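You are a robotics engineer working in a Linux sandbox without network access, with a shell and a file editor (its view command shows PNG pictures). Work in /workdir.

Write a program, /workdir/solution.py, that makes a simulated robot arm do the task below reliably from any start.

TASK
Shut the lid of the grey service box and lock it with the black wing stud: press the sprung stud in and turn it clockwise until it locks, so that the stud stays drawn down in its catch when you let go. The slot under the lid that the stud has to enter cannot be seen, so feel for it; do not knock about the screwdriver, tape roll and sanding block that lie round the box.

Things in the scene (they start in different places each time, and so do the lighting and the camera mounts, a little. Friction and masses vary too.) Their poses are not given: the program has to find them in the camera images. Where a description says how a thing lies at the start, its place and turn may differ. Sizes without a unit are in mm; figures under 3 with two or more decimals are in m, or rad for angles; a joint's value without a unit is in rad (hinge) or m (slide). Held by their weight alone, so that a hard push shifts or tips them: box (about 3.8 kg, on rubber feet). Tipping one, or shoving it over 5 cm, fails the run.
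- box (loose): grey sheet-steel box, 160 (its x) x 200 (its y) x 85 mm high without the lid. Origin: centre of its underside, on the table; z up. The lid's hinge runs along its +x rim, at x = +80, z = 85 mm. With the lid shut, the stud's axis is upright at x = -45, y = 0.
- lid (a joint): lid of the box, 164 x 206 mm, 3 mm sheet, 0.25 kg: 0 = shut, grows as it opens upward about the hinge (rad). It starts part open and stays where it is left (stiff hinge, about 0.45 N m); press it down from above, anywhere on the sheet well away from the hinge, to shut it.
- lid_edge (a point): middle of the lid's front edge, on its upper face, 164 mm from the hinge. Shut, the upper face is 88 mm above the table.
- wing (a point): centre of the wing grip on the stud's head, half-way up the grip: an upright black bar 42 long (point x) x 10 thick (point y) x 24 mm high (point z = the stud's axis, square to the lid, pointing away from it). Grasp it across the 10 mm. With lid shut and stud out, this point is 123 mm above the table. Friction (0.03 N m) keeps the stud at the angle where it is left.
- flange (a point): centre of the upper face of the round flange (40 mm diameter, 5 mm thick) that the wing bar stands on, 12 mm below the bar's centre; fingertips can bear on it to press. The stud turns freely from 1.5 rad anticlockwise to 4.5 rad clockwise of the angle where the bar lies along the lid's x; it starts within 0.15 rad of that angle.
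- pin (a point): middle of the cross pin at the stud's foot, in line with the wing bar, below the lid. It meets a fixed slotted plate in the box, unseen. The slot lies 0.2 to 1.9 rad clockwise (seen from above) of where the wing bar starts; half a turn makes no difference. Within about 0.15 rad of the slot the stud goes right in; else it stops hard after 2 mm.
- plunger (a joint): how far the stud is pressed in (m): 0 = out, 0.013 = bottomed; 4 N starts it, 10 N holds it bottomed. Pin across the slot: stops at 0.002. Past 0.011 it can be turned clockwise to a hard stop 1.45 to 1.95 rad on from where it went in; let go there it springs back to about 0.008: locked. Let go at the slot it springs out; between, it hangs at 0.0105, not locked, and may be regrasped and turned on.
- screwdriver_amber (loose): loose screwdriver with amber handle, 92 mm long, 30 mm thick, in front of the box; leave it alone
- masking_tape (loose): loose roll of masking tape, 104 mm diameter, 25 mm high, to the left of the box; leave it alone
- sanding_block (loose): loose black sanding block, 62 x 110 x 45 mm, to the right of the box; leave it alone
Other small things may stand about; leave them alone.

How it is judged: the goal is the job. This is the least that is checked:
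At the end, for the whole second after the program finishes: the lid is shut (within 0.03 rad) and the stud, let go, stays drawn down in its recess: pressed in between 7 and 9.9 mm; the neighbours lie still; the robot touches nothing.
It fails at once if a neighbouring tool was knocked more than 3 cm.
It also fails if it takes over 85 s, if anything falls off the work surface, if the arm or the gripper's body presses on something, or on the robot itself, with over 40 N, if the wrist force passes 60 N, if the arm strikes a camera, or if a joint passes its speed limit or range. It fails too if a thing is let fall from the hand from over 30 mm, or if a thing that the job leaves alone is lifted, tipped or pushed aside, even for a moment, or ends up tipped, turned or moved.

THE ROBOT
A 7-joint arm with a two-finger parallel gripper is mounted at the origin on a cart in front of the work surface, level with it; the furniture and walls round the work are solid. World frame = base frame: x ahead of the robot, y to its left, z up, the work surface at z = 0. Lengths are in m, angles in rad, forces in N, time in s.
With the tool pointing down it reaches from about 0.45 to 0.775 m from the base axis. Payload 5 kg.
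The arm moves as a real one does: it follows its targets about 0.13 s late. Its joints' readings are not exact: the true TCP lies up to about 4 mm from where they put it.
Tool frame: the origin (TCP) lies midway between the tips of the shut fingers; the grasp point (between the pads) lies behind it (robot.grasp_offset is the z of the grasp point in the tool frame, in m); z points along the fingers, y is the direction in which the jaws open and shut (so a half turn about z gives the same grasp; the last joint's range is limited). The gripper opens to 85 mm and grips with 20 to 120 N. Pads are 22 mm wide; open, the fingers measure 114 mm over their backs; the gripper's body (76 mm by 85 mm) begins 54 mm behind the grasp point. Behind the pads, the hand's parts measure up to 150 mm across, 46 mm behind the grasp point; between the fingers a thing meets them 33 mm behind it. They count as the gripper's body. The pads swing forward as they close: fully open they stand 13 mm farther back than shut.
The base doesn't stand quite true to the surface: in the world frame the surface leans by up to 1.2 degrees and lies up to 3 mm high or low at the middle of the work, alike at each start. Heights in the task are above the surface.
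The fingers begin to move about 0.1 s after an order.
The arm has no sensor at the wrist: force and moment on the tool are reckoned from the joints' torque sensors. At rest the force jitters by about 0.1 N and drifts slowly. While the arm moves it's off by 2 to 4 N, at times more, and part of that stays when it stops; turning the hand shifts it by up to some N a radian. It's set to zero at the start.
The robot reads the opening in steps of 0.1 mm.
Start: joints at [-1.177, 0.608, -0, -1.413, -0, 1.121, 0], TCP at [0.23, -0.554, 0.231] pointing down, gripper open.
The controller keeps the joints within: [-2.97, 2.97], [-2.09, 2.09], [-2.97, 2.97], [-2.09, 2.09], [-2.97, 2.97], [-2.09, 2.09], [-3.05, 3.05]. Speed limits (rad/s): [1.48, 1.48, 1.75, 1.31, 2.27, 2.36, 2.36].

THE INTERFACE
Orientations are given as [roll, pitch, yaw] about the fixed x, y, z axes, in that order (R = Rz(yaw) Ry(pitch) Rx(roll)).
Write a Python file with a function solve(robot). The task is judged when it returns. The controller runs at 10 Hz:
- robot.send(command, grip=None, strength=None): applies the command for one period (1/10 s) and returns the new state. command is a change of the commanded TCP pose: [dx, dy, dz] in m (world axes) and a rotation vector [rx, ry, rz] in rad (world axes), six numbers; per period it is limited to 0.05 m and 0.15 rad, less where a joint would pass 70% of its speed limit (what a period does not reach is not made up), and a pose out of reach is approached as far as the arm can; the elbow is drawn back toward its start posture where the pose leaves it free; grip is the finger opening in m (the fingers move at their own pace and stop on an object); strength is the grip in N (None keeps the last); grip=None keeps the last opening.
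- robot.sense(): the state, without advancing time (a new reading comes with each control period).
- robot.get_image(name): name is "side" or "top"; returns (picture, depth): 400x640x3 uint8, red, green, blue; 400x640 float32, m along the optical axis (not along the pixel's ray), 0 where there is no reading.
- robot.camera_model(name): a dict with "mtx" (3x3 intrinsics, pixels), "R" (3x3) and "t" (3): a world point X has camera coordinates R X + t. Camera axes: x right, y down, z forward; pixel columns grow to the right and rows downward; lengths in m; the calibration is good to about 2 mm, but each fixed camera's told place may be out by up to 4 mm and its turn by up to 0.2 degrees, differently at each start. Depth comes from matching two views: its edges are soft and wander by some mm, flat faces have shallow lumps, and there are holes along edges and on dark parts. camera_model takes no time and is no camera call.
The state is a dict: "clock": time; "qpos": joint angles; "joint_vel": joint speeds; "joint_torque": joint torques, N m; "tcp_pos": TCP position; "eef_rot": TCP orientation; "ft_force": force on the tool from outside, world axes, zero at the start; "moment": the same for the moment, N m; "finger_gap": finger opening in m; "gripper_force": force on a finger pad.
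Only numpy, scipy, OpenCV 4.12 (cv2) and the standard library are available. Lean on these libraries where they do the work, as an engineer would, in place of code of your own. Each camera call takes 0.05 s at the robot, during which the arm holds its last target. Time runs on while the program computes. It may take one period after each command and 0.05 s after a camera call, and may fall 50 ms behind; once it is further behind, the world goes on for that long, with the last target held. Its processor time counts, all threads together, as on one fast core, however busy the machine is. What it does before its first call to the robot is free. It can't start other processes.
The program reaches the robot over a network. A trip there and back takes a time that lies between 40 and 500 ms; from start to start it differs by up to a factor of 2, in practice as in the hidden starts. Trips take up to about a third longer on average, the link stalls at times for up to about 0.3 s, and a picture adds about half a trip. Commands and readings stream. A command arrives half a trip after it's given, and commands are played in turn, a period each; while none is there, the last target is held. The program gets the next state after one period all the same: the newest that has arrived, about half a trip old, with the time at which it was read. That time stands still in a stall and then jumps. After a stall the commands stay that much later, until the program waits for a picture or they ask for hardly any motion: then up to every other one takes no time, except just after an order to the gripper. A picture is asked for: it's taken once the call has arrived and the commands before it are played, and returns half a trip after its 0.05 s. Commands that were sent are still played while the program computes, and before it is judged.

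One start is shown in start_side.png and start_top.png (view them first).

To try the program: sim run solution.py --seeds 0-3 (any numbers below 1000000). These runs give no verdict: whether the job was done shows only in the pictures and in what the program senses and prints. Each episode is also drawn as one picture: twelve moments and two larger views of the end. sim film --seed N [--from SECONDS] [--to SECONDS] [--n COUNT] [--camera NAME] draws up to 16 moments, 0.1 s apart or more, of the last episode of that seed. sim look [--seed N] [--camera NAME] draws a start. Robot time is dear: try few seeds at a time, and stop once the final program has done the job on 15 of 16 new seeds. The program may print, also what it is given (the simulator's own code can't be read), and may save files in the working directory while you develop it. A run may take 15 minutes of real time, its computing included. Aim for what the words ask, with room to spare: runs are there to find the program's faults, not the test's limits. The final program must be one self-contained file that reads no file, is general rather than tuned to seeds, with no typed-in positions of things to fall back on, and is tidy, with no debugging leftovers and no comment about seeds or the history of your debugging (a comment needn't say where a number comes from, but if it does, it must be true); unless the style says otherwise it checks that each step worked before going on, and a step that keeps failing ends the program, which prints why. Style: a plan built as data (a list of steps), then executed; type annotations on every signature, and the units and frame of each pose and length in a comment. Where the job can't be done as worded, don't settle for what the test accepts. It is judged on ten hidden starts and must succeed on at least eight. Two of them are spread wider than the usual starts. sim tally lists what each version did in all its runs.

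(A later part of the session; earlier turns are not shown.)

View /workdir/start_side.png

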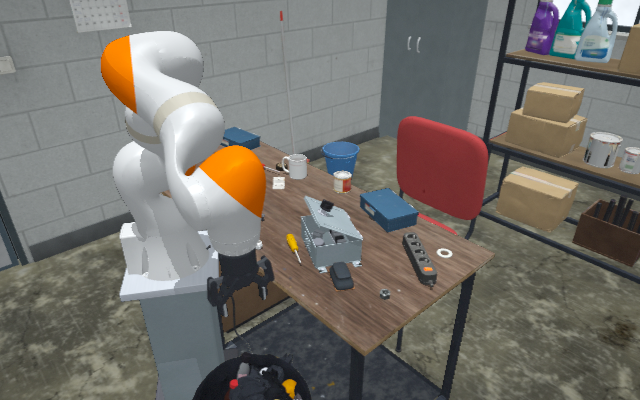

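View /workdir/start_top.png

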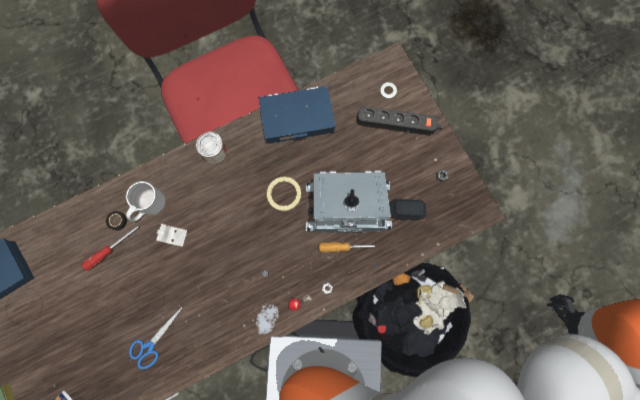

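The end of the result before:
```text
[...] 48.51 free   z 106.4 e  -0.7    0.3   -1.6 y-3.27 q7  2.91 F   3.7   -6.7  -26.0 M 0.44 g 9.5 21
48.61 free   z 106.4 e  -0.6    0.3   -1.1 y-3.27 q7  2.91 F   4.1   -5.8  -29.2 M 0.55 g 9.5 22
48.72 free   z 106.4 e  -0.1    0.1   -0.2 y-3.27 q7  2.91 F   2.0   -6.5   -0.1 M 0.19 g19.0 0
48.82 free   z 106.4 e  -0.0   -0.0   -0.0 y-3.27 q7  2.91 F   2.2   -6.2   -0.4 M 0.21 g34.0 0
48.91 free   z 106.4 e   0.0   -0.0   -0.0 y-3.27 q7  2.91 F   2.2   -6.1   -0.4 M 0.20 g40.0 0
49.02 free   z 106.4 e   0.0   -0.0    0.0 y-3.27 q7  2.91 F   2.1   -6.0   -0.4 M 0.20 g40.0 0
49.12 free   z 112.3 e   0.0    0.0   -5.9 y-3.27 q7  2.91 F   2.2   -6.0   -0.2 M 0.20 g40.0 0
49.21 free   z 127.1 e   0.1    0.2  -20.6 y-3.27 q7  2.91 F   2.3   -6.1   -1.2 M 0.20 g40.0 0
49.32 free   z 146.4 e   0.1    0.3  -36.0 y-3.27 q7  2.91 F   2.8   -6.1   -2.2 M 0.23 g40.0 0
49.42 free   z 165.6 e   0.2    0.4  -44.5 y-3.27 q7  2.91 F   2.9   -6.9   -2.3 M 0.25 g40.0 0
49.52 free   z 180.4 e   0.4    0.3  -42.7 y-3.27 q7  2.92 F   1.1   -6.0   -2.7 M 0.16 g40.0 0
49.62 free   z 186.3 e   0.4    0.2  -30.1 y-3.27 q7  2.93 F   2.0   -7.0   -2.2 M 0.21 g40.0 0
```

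View /workdir/pics/film_7_0.png

```bash
cd /workdir; cp log.pkl log0.pkl; python3 -c "
import pickle,numpy as np
np.set_printoptions(precision=2,suppress=True,linewidth=160)
for s in pickle.load(open('log0.pkl','rb'))[::12]: print(s['tag'],s['qpos'],s['moment'],s['ft_force'], round(s['moment'][2],2), round(s['joint_torque'][6],3))
for s in pickle.load(open('log0.pkl','rb')):
  if s['tag'] in('lock','rise'): print(round(s['moment'][2],2), round(s['joint_torque'][6],3),end=' | ')
"
```

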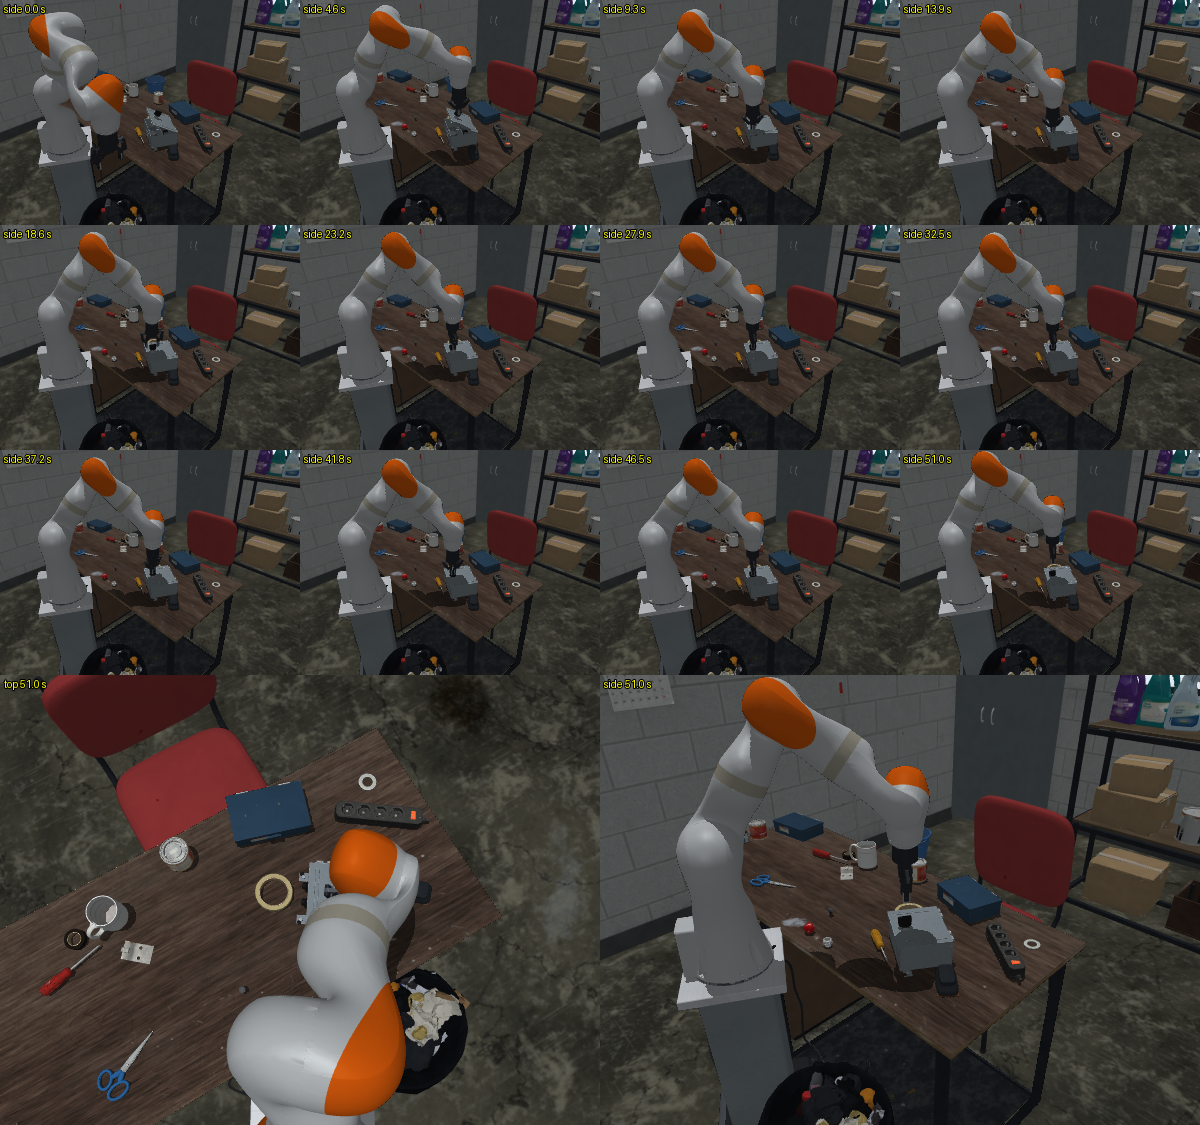

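```text
go [-1.18  0.61  0.   -1.41 -0.    1.12  0.  ] [-0.02  0.01  0.  ] [-0.    0.02  0.06] 0.0 -0.012
go [-1.07  0.59  0.15 -1.43 -0.08  1.13 -0.36] [-0.05  0.53  0.1 ] [-2.66 -0.21 -1.64] 0.1 -0.089
go [-0.77  0.55  0.4  -1.47 -0.21  1.16 -1.23] [-1.02  0.71  0.32] [-4.18 -5.15 -1.89] 0.32 0.412
go [-0.54  0.54  0.38 -1.52 -0.2   1.12 -1.66] [-1.17  0.59  0.37] [-3.88 -6.58 -0.84] 0.37 0.452
arc [-0.44  0.61  0.24 -1.59 -0.15  0.96 -1.7 ] [-1.33  0.73  0.42] [-4.41 -7.83 -0.61] 0.42 0.423
arc [-0.39  0.61  0.15 -1.67 -0.1   0.86 -1.75] [-0.96  0.33  0.32] [-2.59 -5.82  0.14] 0.32 0.338
arc [-0.36  0.66  0.09 -1.72 -0.07  0.76 -1.78] [-0.94  0.04  0.29] [-0.88 -5.41 -0.5 ] 0.29 0.3
touch [-0.34  0.66  0.06 -1.72 -0.04  0.75 -1.8 ] [-1.13  0.65  0.36] [-3.55 -6.74  0.4 ] 0.36 0.374
touch [-0.32  0.67  0.04 -1.73 -0.03  0.74 -1.81] [-1.38  0.7   0.41] [-3.7  -8.2   1.27] 0.41 0.427
touch [-0.31  0.68  0.03 -1.73 -0.01  0.73 -1.82] [-1.29  0.89  0.42] [-4.93 -7.56  0.62] 0.42 0.413
touch [-0.3   0.69  0.02 -1.73 -0.01  0.72 -1.82] [-1.17  0.73  0.39] [-4.25 -6.77  0.3 ] 0.39 0.365
unload [-0.3   0.69  0.02 -1.73 -0.    0.72 -1.83] [-0.86  2.39  0.41] [-11.84  -5.74  29.99] 0.41 0.409
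over [-0.3   0.67  0.01 -1.73  0.    0.74 -1.83] [-1.28  0.8   0.43] [-4.86 -7.55 -2.25] 0.43 0.428
over [-0.19  0.61  0.02 -1.73 -0.    0.79 -1.71] [-1.25  0.95  0.42] [-5.42 -7.51 -0.48] 0.42 0.359
cx [-0.18  0.64  0.01 -1.73  0.    0.77 -1.72] [-1.19  0.67  0.39] [-4.17 -7.08 -0.74] 0.39 0.386
cx [-0.18  0.64  0.01 -1.73  0.    0.77 -1.72] [-1.2   0.67  0.39] [-4.16 -6.82 -0.76] 0.39 0.354
cx [-0.18  0.64  0.01 -1.73  0.    0.77 -1.72] [-1.2   0.65  0.39] [-4.04 -6.89 -0.83] 0.39 0.359
cx [-0.18  0.64  0.01 -1.73  0.01  0.77 -1.72] [-1.13  0.73  0.38] [-4.64 -6.78 -0.48] 0.38 0.378
turn [-0.07  0.65 -0.15 -1.72  0.14  0.78 -1.14] [-0.77  1.    0.39] [-6.04 -4.17 -0.75] 0.39 0.583
turn [ 0.02  0.66 -0.26 -1.72  0.24  0.79 -0.33] [-0.24  1.06  0.26] [-6.3  -1.08 -0.64] 0.26 0.218
cy [-0.04  0.65 -0.18 -1.72  0.16  0.78 -0.27] [-0.28  1.06  0.27] [-6.22 -1.45 -0.74] 0.27 0.304
cy [-0.09  0.65 -0.11 -1.72  0.11  0.77 -0.23] [-0.26  1.06  0.27] [-6.2  -1.39 -0.69] 0.27 0.267
cy [-0.11  0.64 -0.08 -1.72  0.08  0.77 -0.21] [-0.31  1.09  0.27] [-6.25 -1.64 -0.62] 0.27 0.279
cy [-0.14  0.64 -0.05 -1.72  0.05  0.77 -0.19] [-1.6   1.31  0.31] [-7.37 -7.25  1.13] 0.31 0.313
grip [-0.15  0.64 -0.03 -1.72  0.04  0.77 -0.18] [-0.34  1.05  0.25] [-6.11 -1.74 -0.71] 0.25 0.275
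grip [-0.16  0.64 -0.02 -1.72  0.03  0.77 -0.17] [-0.79  1.13  0.28] [-6.51 -3.66  0.71] 0.28 0.277
press [-0.17  0.65 -0.01 -1.72  0.02  0.77 -0.16] [-0.74  1.16  0.26] [-6.31 -4.03  3.4 ] 0.26 0.253
search [-0.17  0.65 -0.01 -1.72  0.02  0.76 -0.14] [-0.33  2.88  0.42] [-14.09  -2.17  37.2 ] 0.42 0.582
search [-0.13  0.65 -0.07 -1.72  0.07  0.77  0.12] [0.18 2.4  0.23] [-11.47   0.23  33.62] 0.23 0.228
search [-0.1   0.65 -0.1  -1.72  0.1   0.77  0.39] [0.45 2.03 0.02] [-9.6   1.47 30.76] 0.02 0.018
search [-0.08  0.65 -0.13 -1.72  0.12  0.77  0.68] [0.98 1.39 0.07] [-7.04  3.94 22.84] 0.07 0.17
search [-0.07  0.65 -0.14 -1.72  0.13  0.77  0.95] [ 0.43 -0.37 -0.02] [0.77 1.16 5.74] -0.02 -0.185
in [-0.11  0.66 -0.09 -1.72  0.09  0.76  0.98] [ 0.76 -0.36  0.05] [0.92 2.98 7.22] 0.05 0.048
in [-0.13  0.67 -0.06 -1.72  0.06  0.74  1.01] [1.02 0.05 0.09] [-0.85  3.92 17.47] 0.09 0.088
lock [-0.12  0.67 -0.08 -1.72  0.08  0.74  1.18] [1.47 1.04 0.12] [-4.61  6.06 36.61] 0.12 0.16
lock [-0.06  0.67 -0.15 -1.72  0.15  0.75  1.61] [0.91 0.01 0.05] [ 0.18  2.62 34.77] 0.05 0.095
lock [-0.03  0.68 -0.19 -1.72  0.19  0.75  2.04] [ 0.46 -0.3   0.06] [ 1.22  0.52 32.55] 0.06 0.105
lock [-0.01  0.68 -0.22 -1.72  0.22  0.75  2.51] [-0.78 -0.67  0.13] [ 2.79 -5.85 29.92] 0.13 0.191
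lock [ 0.01  0.68 -0.25 -1.72  0.25  0.76  2.9 ] [-1.28 -0.21  1.28] [ 0.68 -7.6  31.8 ] 1.28 1.197
rise [ 0.01  0.68 -0.26 -1.72  0.24  0.77  2.91] [-0.45  0.23  0.66] [-1.6  -3.94  8.07] 0.66 0.664
free [ 0.02  0.67 -0.26 -1.72  0.24  0.78  2.91] [-1.06 -0.35  0.19] [ 2.01 -6.51 -0.13] 0.19 0.207
0.12 0.105 | 0.11 1.018 | 0.11 0.373 | 0.1 0.173 | 0.05 0.079 | 0.1 0.152 | 0.12 0.16 | 0.12 0.151 | 0.14 0.181 | 0.11 0.095 | 0.09 0.097 | 0.08 0.091 | 0.05 0.075 | 0.04 0.066 | -0.03 0.041 | 0.02 0.044 | 0.03 0.049 | 0.02 0.065 | 0.05 0.095 | 0.08 0.127 | 0.09 0.113 | 0.07 0.087 | 0.04 0.077 | 0.07 0.113 | 0.08 0.148 | 0.09 0.137 | 0.08 0.119 | 0.04 0.109 | 0.03 0.083 | 0.06 0.103 | 0.06 0.105 | 0.05 0.109 | 0.06 0.137 | 0.08 0.259 | 0.07 0.119 | 0.04 0.098 | 0.09 0.123 | 0.06 0.117 | 0.08 0.139 | 0.07 0.146 | 0.11 0.133 | 0.14 0.181 | 0.13 0.191 | 0.16 0.219 | 0.15 0.184 | 0.13 0.17 | 0.17 0.205 | 0.18 0.229 | 0.31 0.361 | 0.54 0.542 | 0.8 0.796 | 0.99 1.002 | 1.25 0.206 | 1.29 0.954 | 1.28 1.197 | 1.29 1.259 | 1.27 1.283 | 1.29 1.287 | 1.25 1.28 | 1.24 1.234 | 1.22 1.228 | 1.14 1.188 | 1.04 1.08 | 0.94 0.924 | 0.91 0.922 | 0.8 0.836 | 0.66 0.664 | 0.55 0.582 | 0.6 0.61 | 0.76 0.746 | 0.76 0.779 | 0.7 0.698 | 0.45 0.525 | 0.5 0.502 | 0.47 0.462 | 0.39 0.445 |
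```

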